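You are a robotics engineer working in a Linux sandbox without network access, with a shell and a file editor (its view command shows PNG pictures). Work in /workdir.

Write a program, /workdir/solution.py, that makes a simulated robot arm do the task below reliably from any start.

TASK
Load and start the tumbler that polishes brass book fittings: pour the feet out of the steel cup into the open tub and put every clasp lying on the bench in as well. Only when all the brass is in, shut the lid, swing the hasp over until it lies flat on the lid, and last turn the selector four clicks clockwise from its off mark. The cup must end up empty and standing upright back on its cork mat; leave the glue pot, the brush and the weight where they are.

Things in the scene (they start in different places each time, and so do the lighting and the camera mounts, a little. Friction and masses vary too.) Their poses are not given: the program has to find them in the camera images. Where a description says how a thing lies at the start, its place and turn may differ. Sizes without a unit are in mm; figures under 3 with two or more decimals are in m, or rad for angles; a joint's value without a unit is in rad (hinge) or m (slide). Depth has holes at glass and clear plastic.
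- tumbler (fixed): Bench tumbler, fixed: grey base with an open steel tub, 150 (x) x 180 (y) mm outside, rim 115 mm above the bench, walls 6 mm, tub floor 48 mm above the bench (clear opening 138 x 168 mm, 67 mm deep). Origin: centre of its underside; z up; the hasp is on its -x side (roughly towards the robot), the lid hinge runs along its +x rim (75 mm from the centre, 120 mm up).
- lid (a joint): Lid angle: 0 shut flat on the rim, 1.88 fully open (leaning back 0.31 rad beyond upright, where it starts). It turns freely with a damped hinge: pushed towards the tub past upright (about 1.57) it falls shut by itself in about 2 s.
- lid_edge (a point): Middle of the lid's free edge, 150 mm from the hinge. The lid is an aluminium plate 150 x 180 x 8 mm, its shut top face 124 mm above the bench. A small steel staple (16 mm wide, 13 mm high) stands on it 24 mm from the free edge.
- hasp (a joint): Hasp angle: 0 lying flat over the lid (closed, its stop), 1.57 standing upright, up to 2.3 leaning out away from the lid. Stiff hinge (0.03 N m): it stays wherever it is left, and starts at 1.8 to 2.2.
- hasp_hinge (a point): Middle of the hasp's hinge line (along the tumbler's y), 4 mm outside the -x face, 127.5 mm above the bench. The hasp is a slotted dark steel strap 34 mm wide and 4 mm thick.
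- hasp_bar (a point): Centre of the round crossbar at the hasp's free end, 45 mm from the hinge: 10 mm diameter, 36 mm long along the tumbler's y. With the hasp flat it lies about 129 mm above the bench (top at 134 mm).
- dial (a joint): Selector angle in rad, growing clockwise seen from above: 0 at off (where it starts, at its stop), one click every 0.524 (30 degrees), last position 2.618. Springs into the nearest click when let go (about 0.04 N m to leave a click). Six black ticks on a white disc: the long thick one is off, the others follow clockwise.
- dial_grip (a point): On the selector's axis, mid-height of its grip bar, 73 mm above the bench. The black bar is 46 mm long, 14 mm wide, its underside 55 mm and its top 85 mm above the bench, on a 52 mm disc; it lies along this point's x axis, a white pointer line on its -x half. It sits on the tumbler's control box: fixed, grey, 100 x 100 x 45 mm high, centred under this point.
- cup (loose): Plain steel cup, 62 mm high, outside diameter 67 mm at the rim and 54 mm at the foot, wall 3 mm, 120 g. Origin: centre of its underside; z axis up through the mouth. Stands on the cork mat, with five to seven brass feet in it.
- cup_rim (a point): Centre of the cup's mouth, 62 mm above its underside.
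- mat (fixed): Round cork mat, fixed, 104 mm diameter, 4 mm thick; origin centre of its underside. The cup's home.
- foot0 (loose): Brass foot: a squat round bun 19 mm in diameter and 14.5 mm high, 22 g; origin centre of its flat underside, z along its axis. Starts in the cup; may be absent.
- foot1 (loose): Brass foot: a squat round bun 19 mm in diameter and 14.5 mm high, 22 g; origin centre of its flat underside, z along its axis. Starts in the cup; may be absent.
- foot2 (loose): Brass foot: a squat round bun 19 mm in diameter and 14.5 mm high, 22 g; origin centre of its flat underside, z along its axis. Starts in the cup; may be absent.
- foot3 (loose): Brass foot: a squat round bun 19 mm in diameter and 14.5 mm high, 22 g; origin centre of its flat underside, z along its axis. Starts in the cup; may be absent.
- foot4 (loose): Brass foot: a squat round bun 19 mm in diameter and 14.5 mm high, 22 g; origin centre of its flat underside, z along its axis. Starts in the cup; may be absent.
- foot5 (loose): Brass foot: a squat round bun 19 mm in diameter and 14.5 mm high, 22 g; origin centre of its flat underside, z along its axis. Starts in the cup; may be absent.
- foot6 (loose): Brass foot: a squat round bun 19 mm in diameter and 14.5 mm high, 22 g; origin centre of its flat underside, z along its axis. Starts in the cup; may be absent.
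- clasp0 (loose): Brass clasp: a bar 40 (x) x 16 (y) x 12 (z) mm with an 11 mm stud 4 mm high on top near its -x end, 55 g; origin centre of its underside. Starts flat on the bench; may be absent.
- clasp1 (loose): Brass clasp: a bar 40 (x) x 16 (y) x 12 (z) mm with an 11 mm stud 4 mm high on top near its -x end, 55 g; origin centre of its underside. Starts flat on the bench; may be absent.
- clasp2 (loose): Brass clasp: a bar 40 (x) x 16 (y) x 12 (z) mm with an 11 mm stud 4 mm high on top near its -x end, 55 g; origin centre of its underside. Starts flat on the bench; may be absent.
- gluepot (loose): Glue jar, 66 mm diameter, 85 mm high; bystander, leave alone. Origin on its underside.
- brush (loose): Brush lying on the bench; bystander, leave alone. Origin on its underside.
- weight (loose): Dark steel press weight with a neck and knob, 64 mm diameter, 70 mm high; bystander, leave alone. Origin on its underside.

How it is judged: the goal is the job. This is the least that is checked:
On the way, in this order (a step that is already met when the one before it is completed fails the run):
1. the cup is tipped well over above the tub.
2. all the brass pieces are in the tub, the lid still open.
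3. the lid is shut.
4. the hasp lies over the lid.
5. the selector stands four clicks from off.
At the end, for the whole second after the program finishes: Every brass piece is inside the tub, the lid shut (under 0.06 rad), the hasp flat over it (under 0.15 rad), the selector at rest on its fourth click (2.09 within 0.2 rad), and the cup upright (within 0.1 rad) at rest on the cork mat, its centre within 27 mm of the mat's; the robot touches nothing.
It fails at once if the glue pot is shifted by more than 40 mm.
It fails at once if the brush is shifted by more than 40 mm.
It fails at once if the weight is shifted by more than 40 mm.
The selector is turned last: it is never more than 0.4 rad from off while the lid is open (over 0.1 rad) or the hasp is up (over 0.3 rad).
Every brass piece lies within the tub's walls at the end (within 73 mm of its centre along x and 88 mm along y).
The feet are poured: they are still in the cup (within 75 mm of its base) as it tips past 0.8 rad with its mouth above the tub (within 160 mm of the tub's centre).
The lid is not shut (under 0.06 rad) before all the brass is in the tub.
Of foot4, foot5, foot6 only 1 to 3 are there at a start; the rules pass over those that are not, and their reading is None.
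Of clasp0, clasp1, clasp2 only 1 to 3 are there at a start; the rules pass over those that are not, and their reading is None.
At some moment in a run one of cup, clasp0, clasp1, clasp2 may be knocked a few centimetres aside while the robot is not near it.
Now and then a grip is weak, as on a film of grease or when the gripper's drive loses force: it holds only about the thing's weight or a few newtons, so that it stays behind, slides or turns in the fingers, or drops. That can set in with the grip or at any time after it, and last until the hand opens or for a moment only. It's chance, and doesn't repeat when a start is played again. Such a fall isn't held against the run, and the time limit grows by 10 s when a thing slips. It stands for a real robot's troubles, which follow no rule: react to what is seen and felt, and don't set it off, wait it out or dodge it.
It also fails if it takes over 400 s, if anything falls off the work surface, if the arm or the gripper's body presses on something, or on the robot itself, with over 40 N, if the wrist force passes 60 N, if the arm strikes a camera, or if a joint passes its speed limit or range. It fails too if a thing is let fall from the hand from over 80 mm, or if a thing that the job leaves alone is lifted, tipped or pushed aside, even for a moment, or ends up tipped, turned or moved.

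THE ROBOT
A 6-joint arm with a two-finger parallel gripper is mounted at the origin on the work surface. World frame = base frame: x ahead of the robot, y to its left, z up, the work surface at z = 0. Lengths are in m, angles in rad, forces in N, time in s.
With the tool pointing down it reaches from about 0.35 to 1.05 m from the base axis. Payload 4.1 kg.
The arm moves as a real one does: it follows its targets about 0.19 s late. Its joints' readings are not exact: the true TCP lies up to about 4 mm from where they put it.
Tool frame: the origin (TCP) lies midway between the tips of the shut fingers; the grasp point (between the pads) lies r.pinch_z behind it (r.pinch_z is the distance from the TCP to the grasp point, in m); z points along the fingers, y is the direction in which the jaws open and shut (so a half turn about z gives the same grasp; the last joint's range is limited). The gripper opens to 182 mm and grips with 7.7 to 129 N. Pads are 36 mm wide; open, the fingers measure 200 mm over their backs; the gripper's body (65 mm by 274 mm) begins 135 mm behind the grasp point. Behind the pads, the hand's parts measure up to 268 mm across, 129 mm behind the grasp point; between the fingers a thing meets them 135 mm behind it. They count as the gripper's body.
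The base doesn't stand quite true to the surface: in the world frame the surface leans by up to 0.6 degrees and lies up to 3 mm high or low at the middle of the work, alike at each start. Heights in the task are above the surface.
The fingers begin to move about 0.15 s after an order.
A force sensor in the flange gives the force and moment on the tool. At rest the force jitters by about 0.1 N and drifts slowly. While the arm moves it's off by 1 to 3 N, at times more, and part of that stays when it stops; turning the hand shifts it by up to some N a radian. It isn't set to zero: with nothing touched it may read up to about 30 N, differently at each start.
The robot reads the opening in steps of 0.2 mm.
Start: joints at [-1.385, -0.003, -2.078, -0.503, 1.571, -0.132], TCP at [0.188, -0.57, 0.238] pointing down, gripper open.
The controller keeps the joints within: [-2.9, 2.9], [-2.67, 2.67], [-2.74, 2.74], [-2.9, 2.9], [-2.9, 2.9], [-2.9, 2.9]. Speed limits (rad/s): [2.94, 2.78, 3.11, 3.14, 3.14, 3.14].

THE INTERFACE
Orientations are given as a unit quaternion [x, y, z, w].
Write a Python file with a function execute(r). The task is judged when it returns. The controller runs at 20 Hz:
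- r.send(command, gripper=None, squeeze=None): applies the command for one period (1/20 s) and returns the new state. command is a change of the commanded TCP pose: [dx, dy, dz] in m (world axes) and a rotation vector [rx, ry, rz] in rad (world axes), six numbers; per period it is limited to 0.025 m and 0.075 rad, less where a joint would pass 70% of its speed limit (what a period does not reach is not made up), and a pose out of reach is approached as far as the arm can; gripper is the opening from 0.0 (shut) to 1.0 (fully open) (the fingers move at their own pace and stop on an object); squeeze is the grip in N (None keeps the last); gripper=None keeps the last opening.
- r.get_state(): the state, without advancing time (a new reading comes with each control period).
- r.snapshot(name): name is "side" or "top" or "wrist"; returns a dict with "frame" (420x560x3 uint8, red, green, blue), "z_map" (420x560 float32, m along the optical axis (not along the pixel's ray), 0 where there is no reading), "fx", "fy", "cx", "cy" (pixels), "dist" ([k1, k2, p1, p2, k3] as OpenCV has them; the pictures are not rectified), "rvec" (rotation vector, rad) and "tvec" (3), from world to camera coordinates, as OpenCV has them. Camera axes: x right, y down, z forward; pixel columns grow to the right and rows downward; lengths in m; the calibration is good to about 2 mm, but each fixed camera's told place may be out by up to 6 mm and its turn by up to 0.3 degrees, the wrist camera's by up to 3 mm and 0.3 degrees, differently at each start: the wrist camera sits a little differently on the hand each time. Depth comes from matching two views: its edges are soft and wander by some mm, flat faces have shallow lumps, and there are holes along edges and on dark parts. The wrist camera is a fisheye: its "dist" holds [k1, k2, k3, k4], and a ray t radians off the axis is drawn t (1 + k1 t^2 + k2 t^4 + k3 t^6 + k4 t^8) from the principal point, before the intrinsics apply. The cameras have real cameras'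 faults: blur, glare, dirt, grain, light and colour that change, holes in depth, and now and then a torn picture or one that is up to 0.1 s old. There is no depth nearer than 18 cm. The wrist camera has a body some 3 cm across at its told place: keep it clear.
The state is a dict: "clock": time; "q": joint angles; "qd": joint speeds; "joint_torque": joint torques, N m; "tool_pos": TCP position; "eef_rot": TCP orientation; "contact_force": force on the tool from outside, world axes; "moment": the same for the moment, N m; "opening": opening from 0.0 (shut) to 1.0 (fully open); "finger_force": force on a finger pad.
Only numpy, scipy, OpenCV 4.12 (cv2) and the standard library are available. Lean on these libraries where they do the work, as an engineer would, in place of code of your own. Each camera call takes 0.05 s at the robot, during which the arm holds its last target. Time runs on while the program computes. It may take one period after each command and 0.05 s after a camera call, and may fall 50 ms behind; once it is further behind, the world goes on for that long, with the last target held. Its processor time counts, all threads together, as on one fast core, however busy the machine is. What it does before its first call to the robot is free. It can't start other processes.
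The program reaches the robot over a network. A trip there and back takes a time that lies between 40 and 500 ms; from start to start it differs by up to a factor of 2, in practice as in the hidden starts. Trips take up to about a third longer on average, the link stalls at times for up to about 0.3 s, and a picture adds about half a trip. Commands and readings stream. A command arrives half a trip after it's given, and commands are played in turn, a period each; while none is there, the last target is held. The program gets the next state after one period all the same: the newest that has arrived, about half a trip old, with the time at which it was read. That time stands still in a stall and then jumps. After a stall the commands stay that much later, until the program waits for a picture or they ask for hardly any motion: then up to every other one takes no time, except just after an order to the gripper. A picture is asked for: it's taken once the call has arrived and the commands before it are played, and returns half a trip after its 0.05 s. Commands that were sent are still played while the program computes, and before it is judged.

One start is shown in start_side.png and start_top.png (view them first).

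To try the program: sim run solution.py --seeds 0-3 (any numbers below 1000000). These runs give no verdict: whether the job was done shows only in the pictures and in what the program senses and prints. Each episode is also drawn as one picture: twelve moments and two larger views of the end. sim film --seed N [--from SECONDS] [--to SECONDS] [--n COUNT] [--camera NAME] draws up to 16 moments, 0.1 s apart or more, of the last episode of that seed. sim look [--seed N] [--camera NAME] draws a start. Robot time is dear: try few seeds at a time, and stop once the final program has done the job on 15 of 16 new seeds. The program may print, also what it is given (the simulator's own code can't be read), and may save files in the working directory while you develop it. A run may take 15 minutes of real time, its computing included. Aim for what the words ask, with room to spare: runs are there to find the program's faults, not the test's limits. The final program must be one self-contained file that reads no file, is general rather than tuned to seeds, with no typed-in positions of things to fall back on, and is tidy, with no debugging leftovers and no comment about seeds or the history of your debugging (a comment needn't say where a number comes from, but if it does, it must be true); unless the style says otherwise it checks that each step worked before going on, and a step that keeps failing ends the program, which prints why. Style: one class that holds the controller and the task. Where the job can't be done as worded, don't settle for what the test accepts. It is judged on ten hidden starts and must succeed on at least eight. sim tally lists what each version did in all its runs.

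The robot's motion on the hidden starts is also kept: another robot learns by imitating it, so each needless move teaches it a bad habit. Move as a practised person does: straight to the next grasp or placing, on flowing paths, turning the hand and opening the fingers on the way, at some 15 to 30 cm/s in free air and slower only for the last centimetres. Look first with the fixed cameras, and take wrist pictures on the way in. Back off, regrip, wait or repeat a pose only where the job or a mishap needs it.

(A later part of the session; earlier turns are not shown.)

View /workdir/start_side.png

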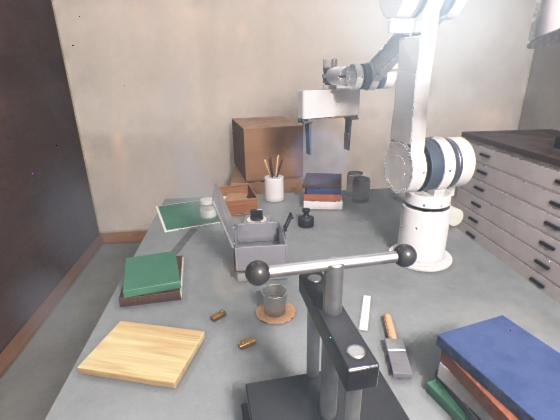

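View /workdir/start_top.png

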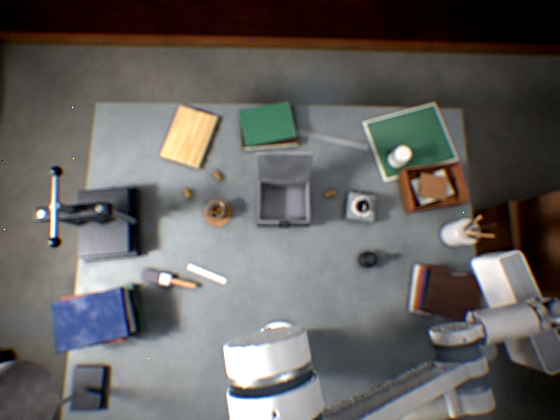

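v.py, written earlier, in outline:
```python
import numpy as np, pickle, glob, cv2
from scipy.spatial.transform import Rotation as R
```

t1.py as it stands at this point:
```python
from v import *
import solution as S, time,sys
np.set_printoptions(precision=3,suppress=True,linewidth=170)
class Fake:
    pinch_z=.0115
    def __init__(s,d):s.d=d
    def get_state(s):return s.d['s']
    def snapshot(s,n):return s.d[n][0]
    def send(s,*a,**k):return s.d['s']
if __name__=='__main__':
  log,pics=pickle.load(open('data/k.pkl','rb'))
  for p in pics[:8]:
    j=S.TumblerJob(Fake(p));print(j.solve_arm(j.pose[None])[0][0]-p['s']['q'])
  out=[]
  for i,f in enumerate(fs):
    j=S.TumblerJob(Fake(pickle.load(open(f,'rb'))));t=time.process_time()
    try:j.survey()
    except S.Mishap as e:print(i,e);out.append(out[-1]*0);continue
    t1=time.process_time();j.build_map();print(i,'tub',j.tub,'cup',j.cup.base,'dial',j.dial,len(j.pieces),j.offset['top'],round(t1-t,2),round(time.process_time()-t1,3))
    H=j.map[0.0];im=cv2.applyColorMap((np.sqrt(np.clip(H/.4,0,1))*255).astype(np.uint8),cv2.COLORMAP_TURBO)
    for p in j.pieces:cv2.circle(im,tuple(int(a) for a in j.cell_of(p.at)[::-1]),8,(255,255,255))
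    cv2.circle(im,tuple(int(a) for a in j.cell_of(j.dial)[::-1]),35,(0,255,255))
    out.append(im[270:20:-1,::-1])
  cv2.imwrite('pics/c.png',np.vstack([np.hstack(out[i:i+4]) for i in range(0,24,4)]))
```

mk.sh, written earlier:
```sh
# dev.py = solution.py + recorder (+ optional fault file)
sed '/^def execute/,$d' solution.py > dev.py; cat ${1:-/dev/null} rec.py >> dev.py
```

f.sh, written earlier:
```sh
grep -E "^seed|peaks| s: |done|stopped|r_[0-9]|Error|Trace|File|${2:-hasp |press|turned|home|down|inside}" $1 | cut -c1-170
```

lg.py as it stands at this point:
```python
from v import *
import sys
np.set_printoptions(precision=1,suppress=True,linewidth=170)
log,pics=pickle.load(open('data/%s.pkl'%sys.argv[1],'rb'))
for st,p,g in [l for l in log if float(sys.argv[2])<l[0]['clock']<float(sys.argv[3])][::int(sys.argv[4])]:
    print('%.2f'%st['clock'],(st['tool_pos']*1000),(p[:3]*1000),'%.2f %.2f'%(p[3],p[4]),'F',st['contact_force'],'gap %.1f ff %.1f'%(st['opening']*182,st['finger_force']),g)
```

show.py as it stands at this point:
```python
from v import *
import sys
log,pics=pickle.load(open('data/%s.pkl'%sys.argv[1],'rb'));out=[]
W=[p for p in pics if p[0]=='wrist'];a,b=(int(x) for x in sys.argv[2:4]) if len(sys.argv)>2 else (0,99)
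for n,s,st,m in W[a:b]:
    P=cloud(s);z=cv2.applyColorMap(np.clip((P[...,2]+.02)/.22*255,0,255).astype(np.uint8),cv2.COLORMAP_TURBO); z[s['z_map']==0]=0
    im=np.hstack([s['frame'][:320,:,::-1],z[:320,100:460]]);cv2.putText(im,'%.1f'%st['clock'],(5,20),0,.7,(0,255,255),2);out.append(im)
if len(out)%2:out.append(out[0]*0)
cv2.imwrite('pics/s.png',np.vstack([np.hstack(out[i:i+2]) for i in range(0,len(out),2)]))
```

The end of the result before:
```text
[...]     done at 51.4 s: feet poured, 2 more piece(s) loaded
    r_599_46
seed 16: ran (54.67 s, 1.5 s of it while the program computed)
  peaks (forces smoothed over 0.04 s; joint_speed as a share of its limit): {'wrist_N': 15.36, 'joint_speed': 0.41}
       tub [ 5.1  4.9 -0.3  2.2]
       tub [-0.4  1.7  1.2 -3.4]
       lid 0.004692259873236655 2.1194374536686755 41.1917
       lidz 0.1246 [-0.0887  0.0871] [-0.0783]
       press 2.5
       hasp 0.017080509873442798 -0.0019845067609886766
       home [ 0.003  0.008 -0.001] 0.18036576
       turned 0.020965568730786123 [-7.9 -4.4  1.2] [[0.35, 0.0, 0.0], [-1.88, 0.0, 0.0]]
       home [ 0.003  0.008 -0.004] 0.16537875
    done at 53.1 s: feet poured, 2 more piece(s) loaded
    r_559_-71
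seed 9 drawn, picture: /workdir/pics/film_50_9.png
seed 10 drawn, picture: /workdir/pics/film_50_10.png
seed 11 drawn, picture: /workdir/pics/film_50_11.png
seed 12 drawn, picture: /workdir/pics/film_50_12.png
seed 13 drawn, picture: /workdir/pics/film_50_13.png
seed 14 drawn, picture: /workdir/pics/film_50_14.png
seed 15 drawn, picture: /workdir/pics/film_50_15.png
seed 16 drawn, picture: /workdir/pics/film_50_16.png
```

```bash
cd /workdir; cat > ver.py <<'E'
from v import *
import sys,re
t=open(sys.argv[1]).read();names=re.findall(r'seed (\d+): .*?(r_\d+_-?\d+)',t,re.S);films=dict(re.findall(r'seed (\d+) drawn, picture: (\S+)',t));out=[]
for sd,nm in names:
    log,pics=pickle.load(open('data/%s.pkl'%nm,'rb'))
    w=[p for p in pics if p[0]=='wrist' and p[3]['lid_open'] and abs(p[3]['pose'][2]-.295)<.012][-1][1]['frame'][:320,:,::-1]
    f=cv2.imread(films[sd]);im=np.hstack([cv2.convertScaleAbs(w[100:320,170:420],alpha=1.3),f[785:1005,215:385],f[765:985,740:1100]]);cv2.putText(im,sd,(5,22),0,.8,(0,255,255),2);out.append(im)
if len(out)%2:out.append(out[0]*0)
cv2.imwrite('pics/s.png',cv2.resize(np.vstack([np.hstack(out[i:i+2]) for i in range(0,len(out),2)]),None,fx=1.25,fy=1.25,interpolation=cv2.INTER_CUBIC))
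E
python3 ver.py o.txt; sed -n '/^seed 12: /,/r_567/p' o.txt | grep -v "False False"| cut -c1-150; python3 lg.py r_567_-55 0 64 20
```

View /workdir/pics/s.png

```text
seed 12: ran (65.18 s, 1.55 s of it while the program computed)
  peaks (forces smoothed over 0.04 s; joint_speed as a share of its limit): {'wrist_N': 12.75, 'joint_speed': 0.43}
  printed:
       bar [0.652  0.2087] 2.427 [0.0433 0.0194] 56
       camera [ 1.4 -0.8 -1.3]
       plan the cup 6.5
       cup [ 0.4086 -0.2804  0.0085] [0. 0. 1.] 0.86 0.86 4446 prior [ 0.412  -0.28    0.0051] 0.0019
       mat [ 0.42  -0.28   0.002] 0.17521252
       plan the cup 5.2
       grip 0.06338427755819061 58.51755132848666 [ 0.409 -0.271  0.03  -1.571 -0.9    0.   ]
       plan the pour 3.8
       tub [  1.7  -4.2   0.2 -10.5]
       held [-0.0047 -0.0009 -0.0037] 0.008099360547917489 0.017 0.95 8577 gap 0.06338427755819061 59.21345557180757
       pour [[0.154, -1.728, -0.9, 0.0], [0.165, -1.728, -0.167, 0.0], [0.181, -1.728, 0.567, 0.0], [0.15, -1.728, 1.3, 0.0]]
       held [-0.0027  0.0016  0.0031] 0.043915543945394875 -0.011 0.97 8458 gap 0.06314049187527448 59.3394701586476
       plan the mat 1.9
       held [-0.0058 -0.0004  0.0064] 0.016019658529100367 -0.023 0.96 8656 gap 0.06314049187527448 59.366783012354745
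       down 1.4
       plan a view of the cup 1.0
       cup [ 0.4214 -0.2755  0.0078] [0. 0. 1.] 0.9 0.9 2610 prior [ 0.42   -0.28    0.0085] 0.0019
       inside 0 1108
       plan a piece of brass 3.7
       blob [0.468 0.349] [0.0408 0.0162 0.0124 0.6609] 823 True True True
       blob [0.533 0.35 ] [0.0386 0.0154 0.0121 0.6186] 529 True True True
       plan a piece of brass 1.3
       grip 0.0158 30.0 [ 0.468  0.349  0.007 -1.99   0.     0.   ]
       plan the tub 1.9
       plan a piece of brass 2.4
       blob [0.534 0.351] [0.0402 0.0161 0.0123 0.6929] 820 True True True
       plan a piece of brass 0.5
       grip 0.0158 30.0 [0.534 0.351 0.007 0.873 0.    0.   ]
       plan the tub 1.7
       tub [-0.6  3.3  0.5  3.6]
       cup [ 0.5112 -0.2606  0.0015] [0. 0. 1.] 0.92 0.92 1238 prior [ 0.4214 -0.2755  0.0059] 0.0017
       lid 0.004044871804821161 2.174269622362095 41.45
       lidz 0.1245 [-0.0888  0.0858] [-0.0783]
       press 1.5
       hasp 0.024063709031401342 -0.0026419289160995105
       plan the cup 5.1
       cup [ 0.5116 -0.2631  0.004 ] [0. 0. 1.] 0.86 0.86 2365 prior [ 0.5112 -0.2606  0.0017] 0.0028
       plan the cup 4.2
       grip 0.06435942028985508 59.99740317519702 [ 0.512 -0.263  0.022 -0.262  0.     0.   ]
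       plan the mat 0.3
       held [ 0.0022 -0.003   0.0008] -0.01886771944083834 0.008 0.97 7928 gap 0.06435942028985508 60.0004279908093
       down 1.1
       plan a view of the cup 0.2
       cup [ 0.4196 -0.2793  0.0076] [0. 0. 1.] 0.9 0.9 2592 prior [ 0.42   -0.28    0.0089] 0.0019
       plan the selector 3.2
       home [-0.003 -0.    -0.   ] 0.18794788
       bar [0.6518 0.2084] 2.297 [0.0455 0.0141] 782
       plan the selector 0.2
       turned 0.020965568730786123 [-3.  -0.9  1.6] [[2.3, 0.0, 0.0], [0.07, 0.0, 0.0]]
       bar [0.6504 0.2088] 0.191 [0.0459 0.0142] 778
       home [ 0.001 -0.004 -0.004] 0.20337427
    done at 63.6 s: feet poured, 2 more piece(s) loaded
    r_567_-55
1.16 [ 187.4 -569.5  237.8] [ 187.4 -569.5  237.8] -1.25 -0.00 F [ 3.2  9.  -2.3] gap 182.1 ff 0.0 None
2.70 [ 205.  -548.5  229.7] [ 296.4 -439.2  193.5] -1.41 -0.24 F [ 1.4  9.1 -3.5] gap 182.1 ff 0.0 None
3.77 [ 364.7 -354.5  164.6] [ 412.  -300.9  146.4] -1.57 -0.49 F [ 1.3  8.3 -1.2] gap 90.0 ff 0.0 None
5.48 [ 413.3 -300.2   98.1] [ 408.6 -282.8   41.6] -1.57 -0.90 F [ 1.3  8.2 -2. ] gap 90.0 ff 0.0 None
6.48 [ 408.4 -273.1   31.1] [ 408.6 -271.4   29.8] -1.57 -0.90 F [-0.1  5.8 10.3] gap 63.4 ff 58.5 None
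7.47 [ 413.  -262.8   57.2] [ 471.9 -203.2  131.7] -1.64 -0.90 F [ 1.6  9.2 -4.3] gap 63.4 ff 59.2 None
8.98 [ 543.5 -127.   155.5] [ 543.7 -126.5  154.5] -1.72 -0.89 F [ 2.1 10.  -3.3] gap 63.4 ff 59.2 None
9.99 [ 548.5 -100.8  158.4] [552.1 -81.1 167.4] -1.73 -0.02 F [ 2.5  9.  -3.5] gap 63.4 ff 59.3 None
10.99 [548.5 -66.5 174.5] [554.6 -65.5 175.2] -1.73 0.94 F [ 3.8  9.5 -3.3] gap 63.4 ff 59.3 None
11.99 [549.4 -62.  145.5] [555.1 -62.1 150. ] -1.73 1.30 F [ 3.2  9.  -3.4] gap 63.1 ff 59.3 None
13.43 [559.1 -58.6 169.8] [554.3 -67.6 181.3] -1.73 0.61 F [ 2.7  9.8 -3.8] gap 63.1 ff 59.4 None
14.44 [ 530.4 -105.9  204.4] [ 485.4 -173.4  153.5] -1.73 -0.25 F [ 2.9  9.8 -3.2] gap 63.1 ff 59.4 None
15.44 [ 433.3 -248.5   78.5] [ 421.4 -271.1   62.4] -1.73 -0.90 F [ 3.1 10.4 -5. ] gap 63.1 ff 59.4 None
16.87 [ 422.2 -272.8   38.4] [ 421.4 -271.1   32.4] -1.73 -0.90 F [ 2.5 10.1 -2.3] gap 63.1 ff 59.4 0.4945054945054945
17.92 [ 421.5 -271.6   33.1] [ 416.9 -299.4   88.6] -1.73 -0.88 F [ 3.  10.1 -1.6] gap 90.0 ff 0.0 None
18.92 [ 420.1 -278.3  128.3] [ 425.2 -247.1  141.2] -1.73 -0.02 F [ 2.5  8.7 -0.4] gap 90.0 ff 0.0 None
20.48 [ 428.1 -229.5  149.7] [ 436.4 -132.1  184.5] -1.80 0.00 F [ 3.5  8.5 -3.2] gap 90.0 ff 0.0 None
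21.48 [446.8  12.3 202.4] [461.3 126.6 172.4] -1.98 0.00 F [ 4.4  9.9 -0. ] gap 62.9 ff 0.0 None
22.49 [468.9 264.3 120. ] [484.5 367.6  84.3] -2.14 0.00 F [ 1.8  9.2 -2.4] gap 38.0 ff 0.0 None
23.98 [485.6 374.   77.7] [467.7 349.   15.1] -1.99 0.00 F [ 3.2 11.  -0.3] gap 38.3 ff 0.0 None
24.98 [468.7 348.9   8.4] [467.7 349.    6.6] -1.99 0.00 F [ 1.7 10.9  3.6] gap 15.8 ff 30.0 None
25.99 [477.  316.3  49.1] [501.6 212.   92.6] -1.51 0.00 F [ 2.2 10.6 -2.9] gap 15.8 ff 30.0 None
26.98 [530.1  77.3 137. ] [559.4 -21.5 140.6] -0.69 0.00 F [ 3.8  9.5 -1.6] gap 15.8 ff 30.0 None
27.94 [559.7 -26.2  94.1] [560.4 -25.3  91.1] -0.68 0.00 F [ 2.4  7.8 -2.6] gap 15.8 ff 30.0 None
28.98 [554.7 -17.2 134.7] [543.5  95.4 140. ] -0.13 0.00 F [ 3.7  5.8 -0.6] gap 27.8 ff 0.0 None
30.00 [520.4 227.4 101.4] [511.8 321.1  82.5] 0.90 0.00 F [ 5.1  6.7 -3.6] gap 37.3 ff 0.0 None
31.54 [528.1 341.6  55.2] [533.8 350.6  10.7] 0.87 0.00 F [ 4.3  8.8 -1.8] gap 38.0 ff 0.0 None
32.50 [534.9 350.9   9. ] [533.8 350.6   7.3] 0.87 0.00 F [4.3 7.5 0.8] gap 15.8 ff 30.0 None
33.54 [536.8 317.6  52.4] [541.9 183.6 102.1] 0.55 0.00 F [ 5.8  9.3 -3.2] gap 15.8 ff 30.0 None
34.49 [551.8  80.1 146.1] [553.2 -52.2 137.7] 0.09 0.00 F [ 4.4  8.2 -2.1] gap 15.8 ff 30.0 None
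35.55 [554.5 -53.2  93.9] [553.3 -54.4  91.1] 0.09 0.00 F [ 4.7  9.5 -1.8] gap 15.8 ff 30.0 None
36.33 [551.1 -54.   92.6] [572.3 -59.  261.6] -0.20 0.00 F [ 5.   9.2 -4.3] gap 27.8 ff 0.0 None
38.14 [626.3 -72.5 298.7] [666.1 -79.6 299. ] -0.23 0.00 F [ 3.   8.3 -3. ] gap 50.0 ff 0.0 None
39.11 [726.9 -97.7 259.1] [664.4 -77.7 246.6] -0.23 0.00 F [4.8 6.7 0.6] gap 50.0 ff 0.0 None
40.13 [592.7 -62.3 284. ] [480.7 -34.1 257.3] -0.23 0.00 F [ 4.5  8.  -2. ] gap 50.0 ff 0.0 None
41.61 [445.9 -25.9 229.4] [444.9 -25.6 227.5] -0.23 0.00 F [ 3.1  8.  -2.3] gap 13.9 ff 0.0 None
42.60 [437.8 -24.  161.2] [486.4 -35.4 172.7] -0.23 0.00 F [ 1.7  8.7 -4.4] gap 13.9 ff 0.0 None
43.59 [532.1 -46.5 151.5] [542.8 -48.8 137.4] -0.23 0.00 F [ 4.   7.1 -0.8] gap 13.9 ff 0.2 None
44.58 [543.8 -49.3 138.3] [510.  -41.  198.5] -0.23 0.00 F [ 4.4  7.6 -2.1] gap 13.9 ff 0.3 None
46.12 [493.9 -41.6 214.5] [ 493.3 -128.6  192.6] -0.25 0.00 F [ 4.3  8.3 -2.1] gap 13.9 ff 0.0 None
47.67 [ 491.7 -255.7  142. ] [ 492.4 -255.6  139.9] -0.26 0.00 F [ 3.1  7.8 -1.5] gap 90.0 ff 0.0 None
48.71 [ 514.6 -272.4   59.7] [ 511.6 -263.1   22.6] -0.26 0.00 F [ 4.3  8.4 -1.7] gap 90.0 ff 0.0 None
49.73 [ 512.5 -264.5   24.2] [ 511.6 -263.1   23.1] -0.26 0.00 F [1.5 7.8 5.6] gap 64.4 ff 60.0 None
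50.67 [ 464.1 -268.6   56.6] [ 420.  -280.    58.4] -0.26 0.00 F [ 4.4  7.8 -2.7] gap 64.4 ff 60.0 None
52.17 [ 419.5 -279.6   32.1] [ 420.  -280.    28.4] -0.26 0.00 F [ 3.5  7.9 -3.9] gap 64.4 ff 60.0 0.4945054945054945
53.17 [ 420.4 -280.4   29.2] [ 418.4 -279.6   80.6] -0.26 0.00 F [ 3.3  8.  -2.1] gap 90.0 ff 0.0 None
54.68 [ 386.2 -270.9  142.3] [ 405.1 -241.5  154.8] -0.09 0.00 F [ 3.5  7.6 -2.1] gap 90.0 ff 0.0 None
55.69 [ 470.  -135.5  197.6] [529.9 -46.3 206.7] 1.06 0.00 F [ 4.7  8.5 -0.6] gap 62.9 ff 0.0 None
56.69 [591.4  54.7 185. ] [654.8 148.9 156.5] 2.21 0.00 F [ 5.7  7.9 -1.8] gap 40.0 ff 0.0 None
58.80 [679.1 185.6 144.9] [653.1 207.3 105.6] 2.30 0.00 F [ 4.6  9.6 -3.5] gap 40.0 ff 0.0 None
59.81 [652.6 208.2  74. ] [651.8 208.4  72.2] 1.95 0.00 F [ 6.5 10.4 -1. ] gap 24.1 ff 0.0 None
60.81 [652.1 208.1  73.5] [651.8 208.4  72.2] 0.80 0.00 F [ 3.9  8.7 -2.3] gap 21.0 ff 0.3 None
61.81 [652.7 208.2  74. ] [651.8 208.4  74.5] 0.07 0.00 F [ 3.6  7.4 -1.4] gap 21.0 ff 0.1 None
```

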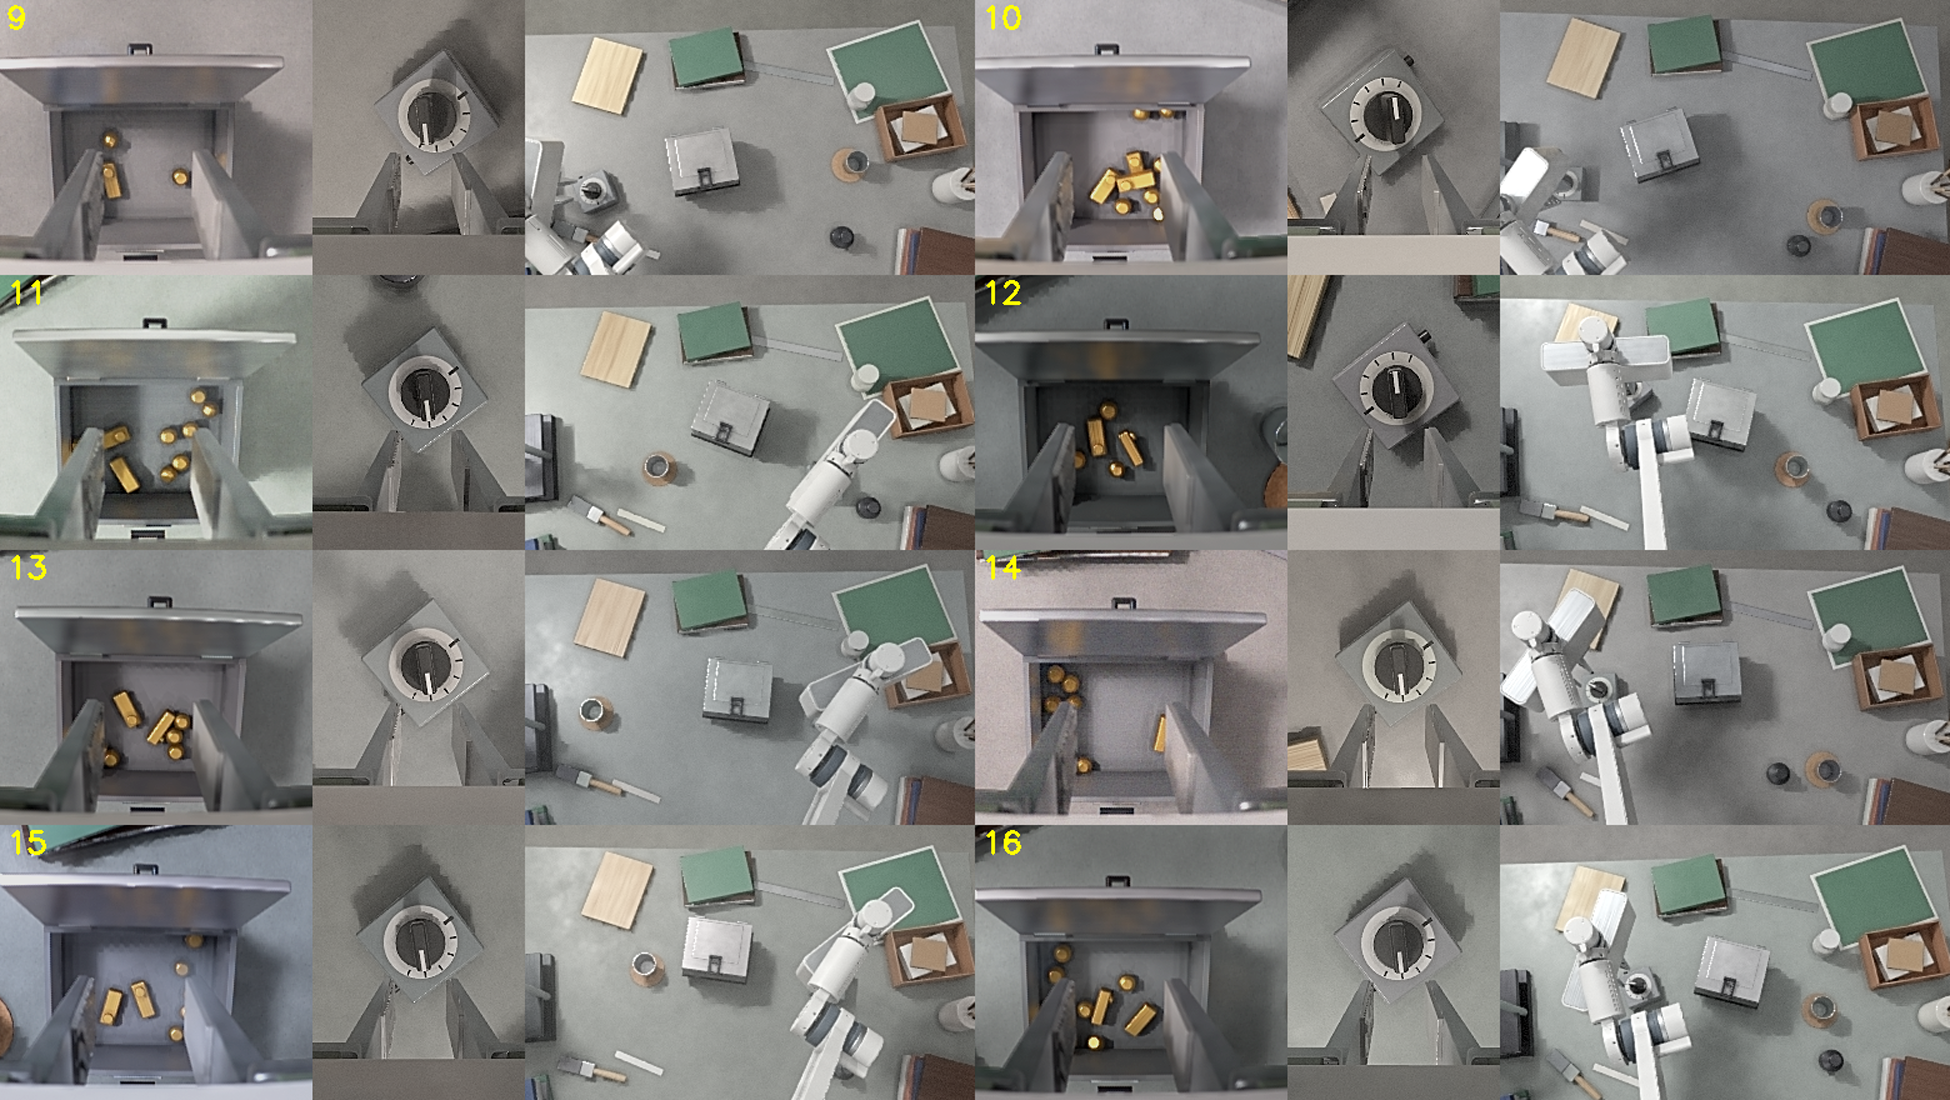

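```bash
cd /workdir; cat > fault.py <<'E'
def fault(s,g,sq):
    j=s.job
    if not hasattr(s,'fs'): s.fs=0;s.n=0
    if s.fs==0 and j.held is not None:
        tilt=abs(j.upright_pitch(j.held)-j.pose[4]);s.top=max(getattr(s,'top',0),tilt)
        if {'A':True,'B':j.pose[2]>0.075,'C':tilt>0.5,'D':tilt>2.15,'E':s.top>2 and j.pose[2]<0.085}[MODE]:
            s.fs=1;print('FAULT',MODE,j.state['clock']);return (j.gap()+(0.0006 if MODE=='C' else 0.02))/STROKE,sq
    if s.fs==1:
        s.n+=1
        if s.n==(30 if MODE=='C' else 9): s.fs=2;return (0.0 if g is None else g),sq
    return g,sq
E
for m in A B C D E; do (echo "MODE='$m'"; cat fault.py) > fm.py; sh mk.sh fm.py; cp dev.py dev$m.py; done
(sim run devB.py --seeds 14 > oB.txt; sim run devC.py --seeds 9 > oC.txt; sim run devD.py --seeds 7 > oD.txt; sim run devE.py --seeds 2 > oE.txt); for m in B C D E; do sh f.sh o$m.txt "FAULT|cup \[|held|inside|plan the"; done
cat > clr.py <<'E'
from t1 import *
import io,contextlib,re
from scipy.spatial import cKDTree
for sd,nm in re.findall(r'seed (\d+): .*?(r_\d+_-?\d+)',open(sys.argv[1]).read(),re.S):
    log,pics=pickle.load(open('data/%s.pkl'%nm,'rb'))
    j=S.TumblerJob(Fake({'s':pics[0][2],'top':[pics[0][1]],'side':[pics[1][1]]}))
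    with contextlib.redirect_stdout(io.StringIO()):j.survey()
    m=(j.clutter>.008)&~j.within(j.dial,.078);C=np.vstack([np.c_[j.cells[m],j.clutter[m]*k+j.bench_z(j.cells[m])] for k in np.linspace(.3,1,12)]);T=cKDTree(C)
    best={}
    for st,p,g in log[::2]:
        Rm=R.from_quat(st['eef_rot']).as_matrix();j.state=st;j.adopt_measured_pose()
        for k,P,off in(('fing',j.finger_points(st['opening']*.182)@Rm.T+st['tool_pos'],0),('body',j.body_points()@Rm.T+st['tool_pos'],0),('arm',j.solve_arm(j.pose[None])[2][0],.05)):
            d,i=T.query(P,distance_upper_bound=.12);a=d.argmin()
            if d[a]-off<best.get(k,[9])[0]:best[k]=(d[a]-off,st['clock'],C[i[a]])
    print(sd,*['%s %.0fmm t=%.0f %s'%(k,v[0]*1000,v[1],v[2]) for k,v in best.items()])
E
python3 clr.py o.txt
```

```text
seed 14: stopped at 44.78 s: the force at the wrist passed 60 N (44.78 s, 1.75 s of it while the program computed)
  peaks (forces smoothed over 0.04 s; joint_speed as a share of its limit): {'wrist_N': 68.46, 'joint_speed': 0.48}
       plan the cup 8.3
       cup [ 0.3238 -0.3689  0.0055] [0. 0. 1.] 0.89 0.89 4460 prior [ 0.324  -0.376   0.0042] -0.0004
       plan the cup 6.7
       plan the pour 4.7
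    FAULT B 6.6167
    8.7 s: handle_cup: the load slipped out of the fingers
       cup [ 0.3912 -0.3051  0.0275] [0.798 0.594 0.104] 0.29 0.94 5192 prior [ 0.3238 -0.3689  0.0036] 0.0009
       cup [ 0.3912 -0.3051  0.0275] [0.798 0.594 0.104] 0.29 0.94 5192 prior [ 0.3912 -0.3051  0.0275] 0.0009
       plan the cup 6.1
       cup [ 0.3924 -0.3064  0.0269] [0.801 0.59  0.096] 0.22 0.89 3282 prior [ 0.3912 -0.3051  0.0275] 0.0003
       plan the cup 4.2
       plan the pour 4.9
       held [0.0058 0.0033 0.0077] 0.02999784879573142 0.007 0.85 8144 gap 0.06387184892402284 59.02178755175555
       held [-0.0006  0.0008  0.0041] 0.011829223051286308 0.008 0.95 7000 gap 0.06387184892402284 59.74349949712632
       plan the mat 2.5
       held [-0.0022  0.0025  0.0003] 0.018426030740067545 -0.0 0.96 8378 gap 0.06362806324110673 59.671782274672296
       cup [ 0.3274 -0.3701  0.0053] [0. 0. 1.] 0.91 0.91 2570 prior [ 0.328  -0.368   0.0061] -0.0006
       inside 0 1082
    32.9 s: load_piece: the fingers missed the brass
    34.9 s: load_piece: the brass is not where it was seen
       plan the tub 1.5
    Traceback (most recent call last):
      File "/workdir/devB.py", line 1309, in execute
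      File "/workdir/devB.py", line 1271, in run
      File "/workdir/devB.py", line 970, in attempt
      File "/workdir/devB.py", line 1178, in load_brass
      File "/workdir/devB.py", line 970, in attempt
      File "/workdir/devB.py", line 1152, in load_piece
      File "/workdir/devB.py", line 1120, in take_piece
      File "/workdir/devB.py", line 830, in go
      File "/workdir/devB.py", line 333, in move
      File "/workdir/devB.py", line 272, in step
      File "/workdir/devB.py", line 1304, in send
    r_595_-18
seed 14 drawn, picture: /workdir/pics/film_51_14.png
seed 9: ran (17.02 s, 1.13 s of it while the program computed)
  peaks (forces smoothed over 0.04 s; joint_speed as a share of its limit): {'wrist_N': 6.78, 'joint_speed': 0.35}
       plan the cup 8.9
       cup [ 0.5061 -0.3722  0.0083] [0. 0. 1.] 0.76 0.76 4093 prior [ 0.512  -0.38   -0.0024] 0.002
       plan the cup 7.8
       plan the pour 5.0
       held [ 0.0054  0.0016 -0.001 ] 0.18196084771793353 -0.018 0.84 8756 gap 0.06192156346069389 61.63141985052789
    FAULT C 10.9417
       held [ 0.1152 -0.0004 -0.0221] -2.549529508057865 -0.018 0.84 2136 gap 0.00048757136583223545 0.0
    14.7 s: handle_cup: there is no free way to the mat
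       cup [0.5    0.0492 0.0538] [0. 0. 1.] 0.85 0.85 1805 prior [ 0.5061 -0.3722  0.006 ] 0.0032
       cup [0.5    0.0492 0.0538] [0. 0. 1.] 0.85 0.85 1805 prior [0.5    0.0492 0.0538] 0.0032
    15.3 s: handle_cup: there is no free way to the cup
    15.3 s: handle_cup: there is no free way to the cup
    15.3 s: handle_cup: there is no free way to the cup
    15.3 s: handle_cup: there is no free way to the cup
    stopped: handle_cup failed 5 times, last because there is no free way to the cup
    r_510_69
seed 9 drawn, picture: /workdir/pics/film_52_9.png
seed 7: ran (16.61 s, 0.95 s of it while the program computed)
  peaks (forces smoothed over 0.04 s; joint_speed as a share of its limit): {'wrist_N': 5.28, 'joint_speed': 0.4}
       plan the cup 9.5
       cup [0.5266 0.3534 0.0108] [0. 0. 1.] 0.9 0.9 4559 prior [0.532  0.356  0.0057] 0.0048
       plan the cup 5.6
       plan the pour 4.2
       held [-0.0028 -0.0009 -0.0032] -0.006903243190287567 0.002 0.97 7924 gap 0.061677777777777776 59.67438441773993
    FAULT D 13.8667
       held [-0.098  -0.0099  0.0677] 2.245621311164188 -0.014 0.95 1389 gap 0.05046363636363636 0.0
    15.0 s: handle_cup: there is no free way to the mat
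    15.0 s: handle_cup: there is no free way to the mat
    15.0 s: handle_cup: there is no free way to the mat
    15.0 s: handle_cup: there is no free way to the mat
    15.0 s: handle_cup: there is no free way to the mat
    stopped: handle_cup failed 5 times, last because there is no free way to the mat
    r_544_3
seed 7 drawn, picture: /workdir/pics/film_53_7.png
seed 2: ran (47.98 s, 1.39 s of it while the program computed)
  peaks (forces smoothed over 0.04 s; joint_speed as a share of its limit): {'wrist_N': 8.72, 'joint_speed': 0.48}
       plan the cup 9.0
       cup [0.511  0.3193 0.0103] [0. 0. 1.] 0.91 0.91 4303 prior [0.524  0.328  0.0066] 0.0043
       plan the cup 5.3
       plan the pour 4.1
       held [-0.0064  0.0008  0.0006] -0.007527918688930546 0.012 0.97 7987 gap 0.06362806324110673 58.86489609925775
       held [-0.0027 -0.0031  0.005 ] 0.10848431359313293 0.011 0.97 7937 gap 0.06338427755819061 59.398923151020426
       plan the mat 1.8
    FAULT E 16.625
       held [0.0331 0.0191 0.0055] -0.013288037649127116 -0.013 0.96 7141 gap 0.08337470355731226 0.16565600728426944
       cup [0.5064 0.3319 0.0103] [0. 0. 1.] 0.88 0.88 2671 prior [0.516  0.32   0.0109] 0.0047
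       inside 0 1099
       plan the tub 1.2
       plan the selector 1.3
       plan the selector 0.4
    done at 46.5 s: feet poured, 1 more piece(s) loaded
    r_521_96
seed 2 drawn, picture: /workdir/pics/film_54_2.png
9 fing 62mm t=27 [0.676 0.32  0.008] body 32mm t=45 [0.448 0.52  0.255]
10 fing 25mm t=6 [ 0.272 -0.32   0.009] body 21mm t=58 [0.444 0.516 0.275] arm 36mm t=10 [0.444 0.516 0.275]
11 body 21mm t=25 [0.444 0.516 0.276] fing 74mm t=35 [0.748 0.14  0.008]
12 fing 53mm t=6 [ 0.324 -0.388  0.041] body 24mm t=7 [ 0.3   -0.404  0.07 ]
13 body 24mm t=23 [0.468 0.528 0.283] fing 36mm t=40 [ 0.68  -0.356  0.085]
14 fing 46mm t=6 [ 0.324 -0.268  0.01 ] body 44mm t=6 [ 0.516 -0.488  0.061]
15 body 44mm t=19 [0.48  0.532 0.251] fing 62mm t=8 [0.684 0.328 0.021]
16 fing 45mm t=18 [ 0.32  -0.364  0.064] body 25mm t=18 [ 0.3   -0.544  0.104] arm 63mm t=7 [ 0.436 -0.628  0.182]
```

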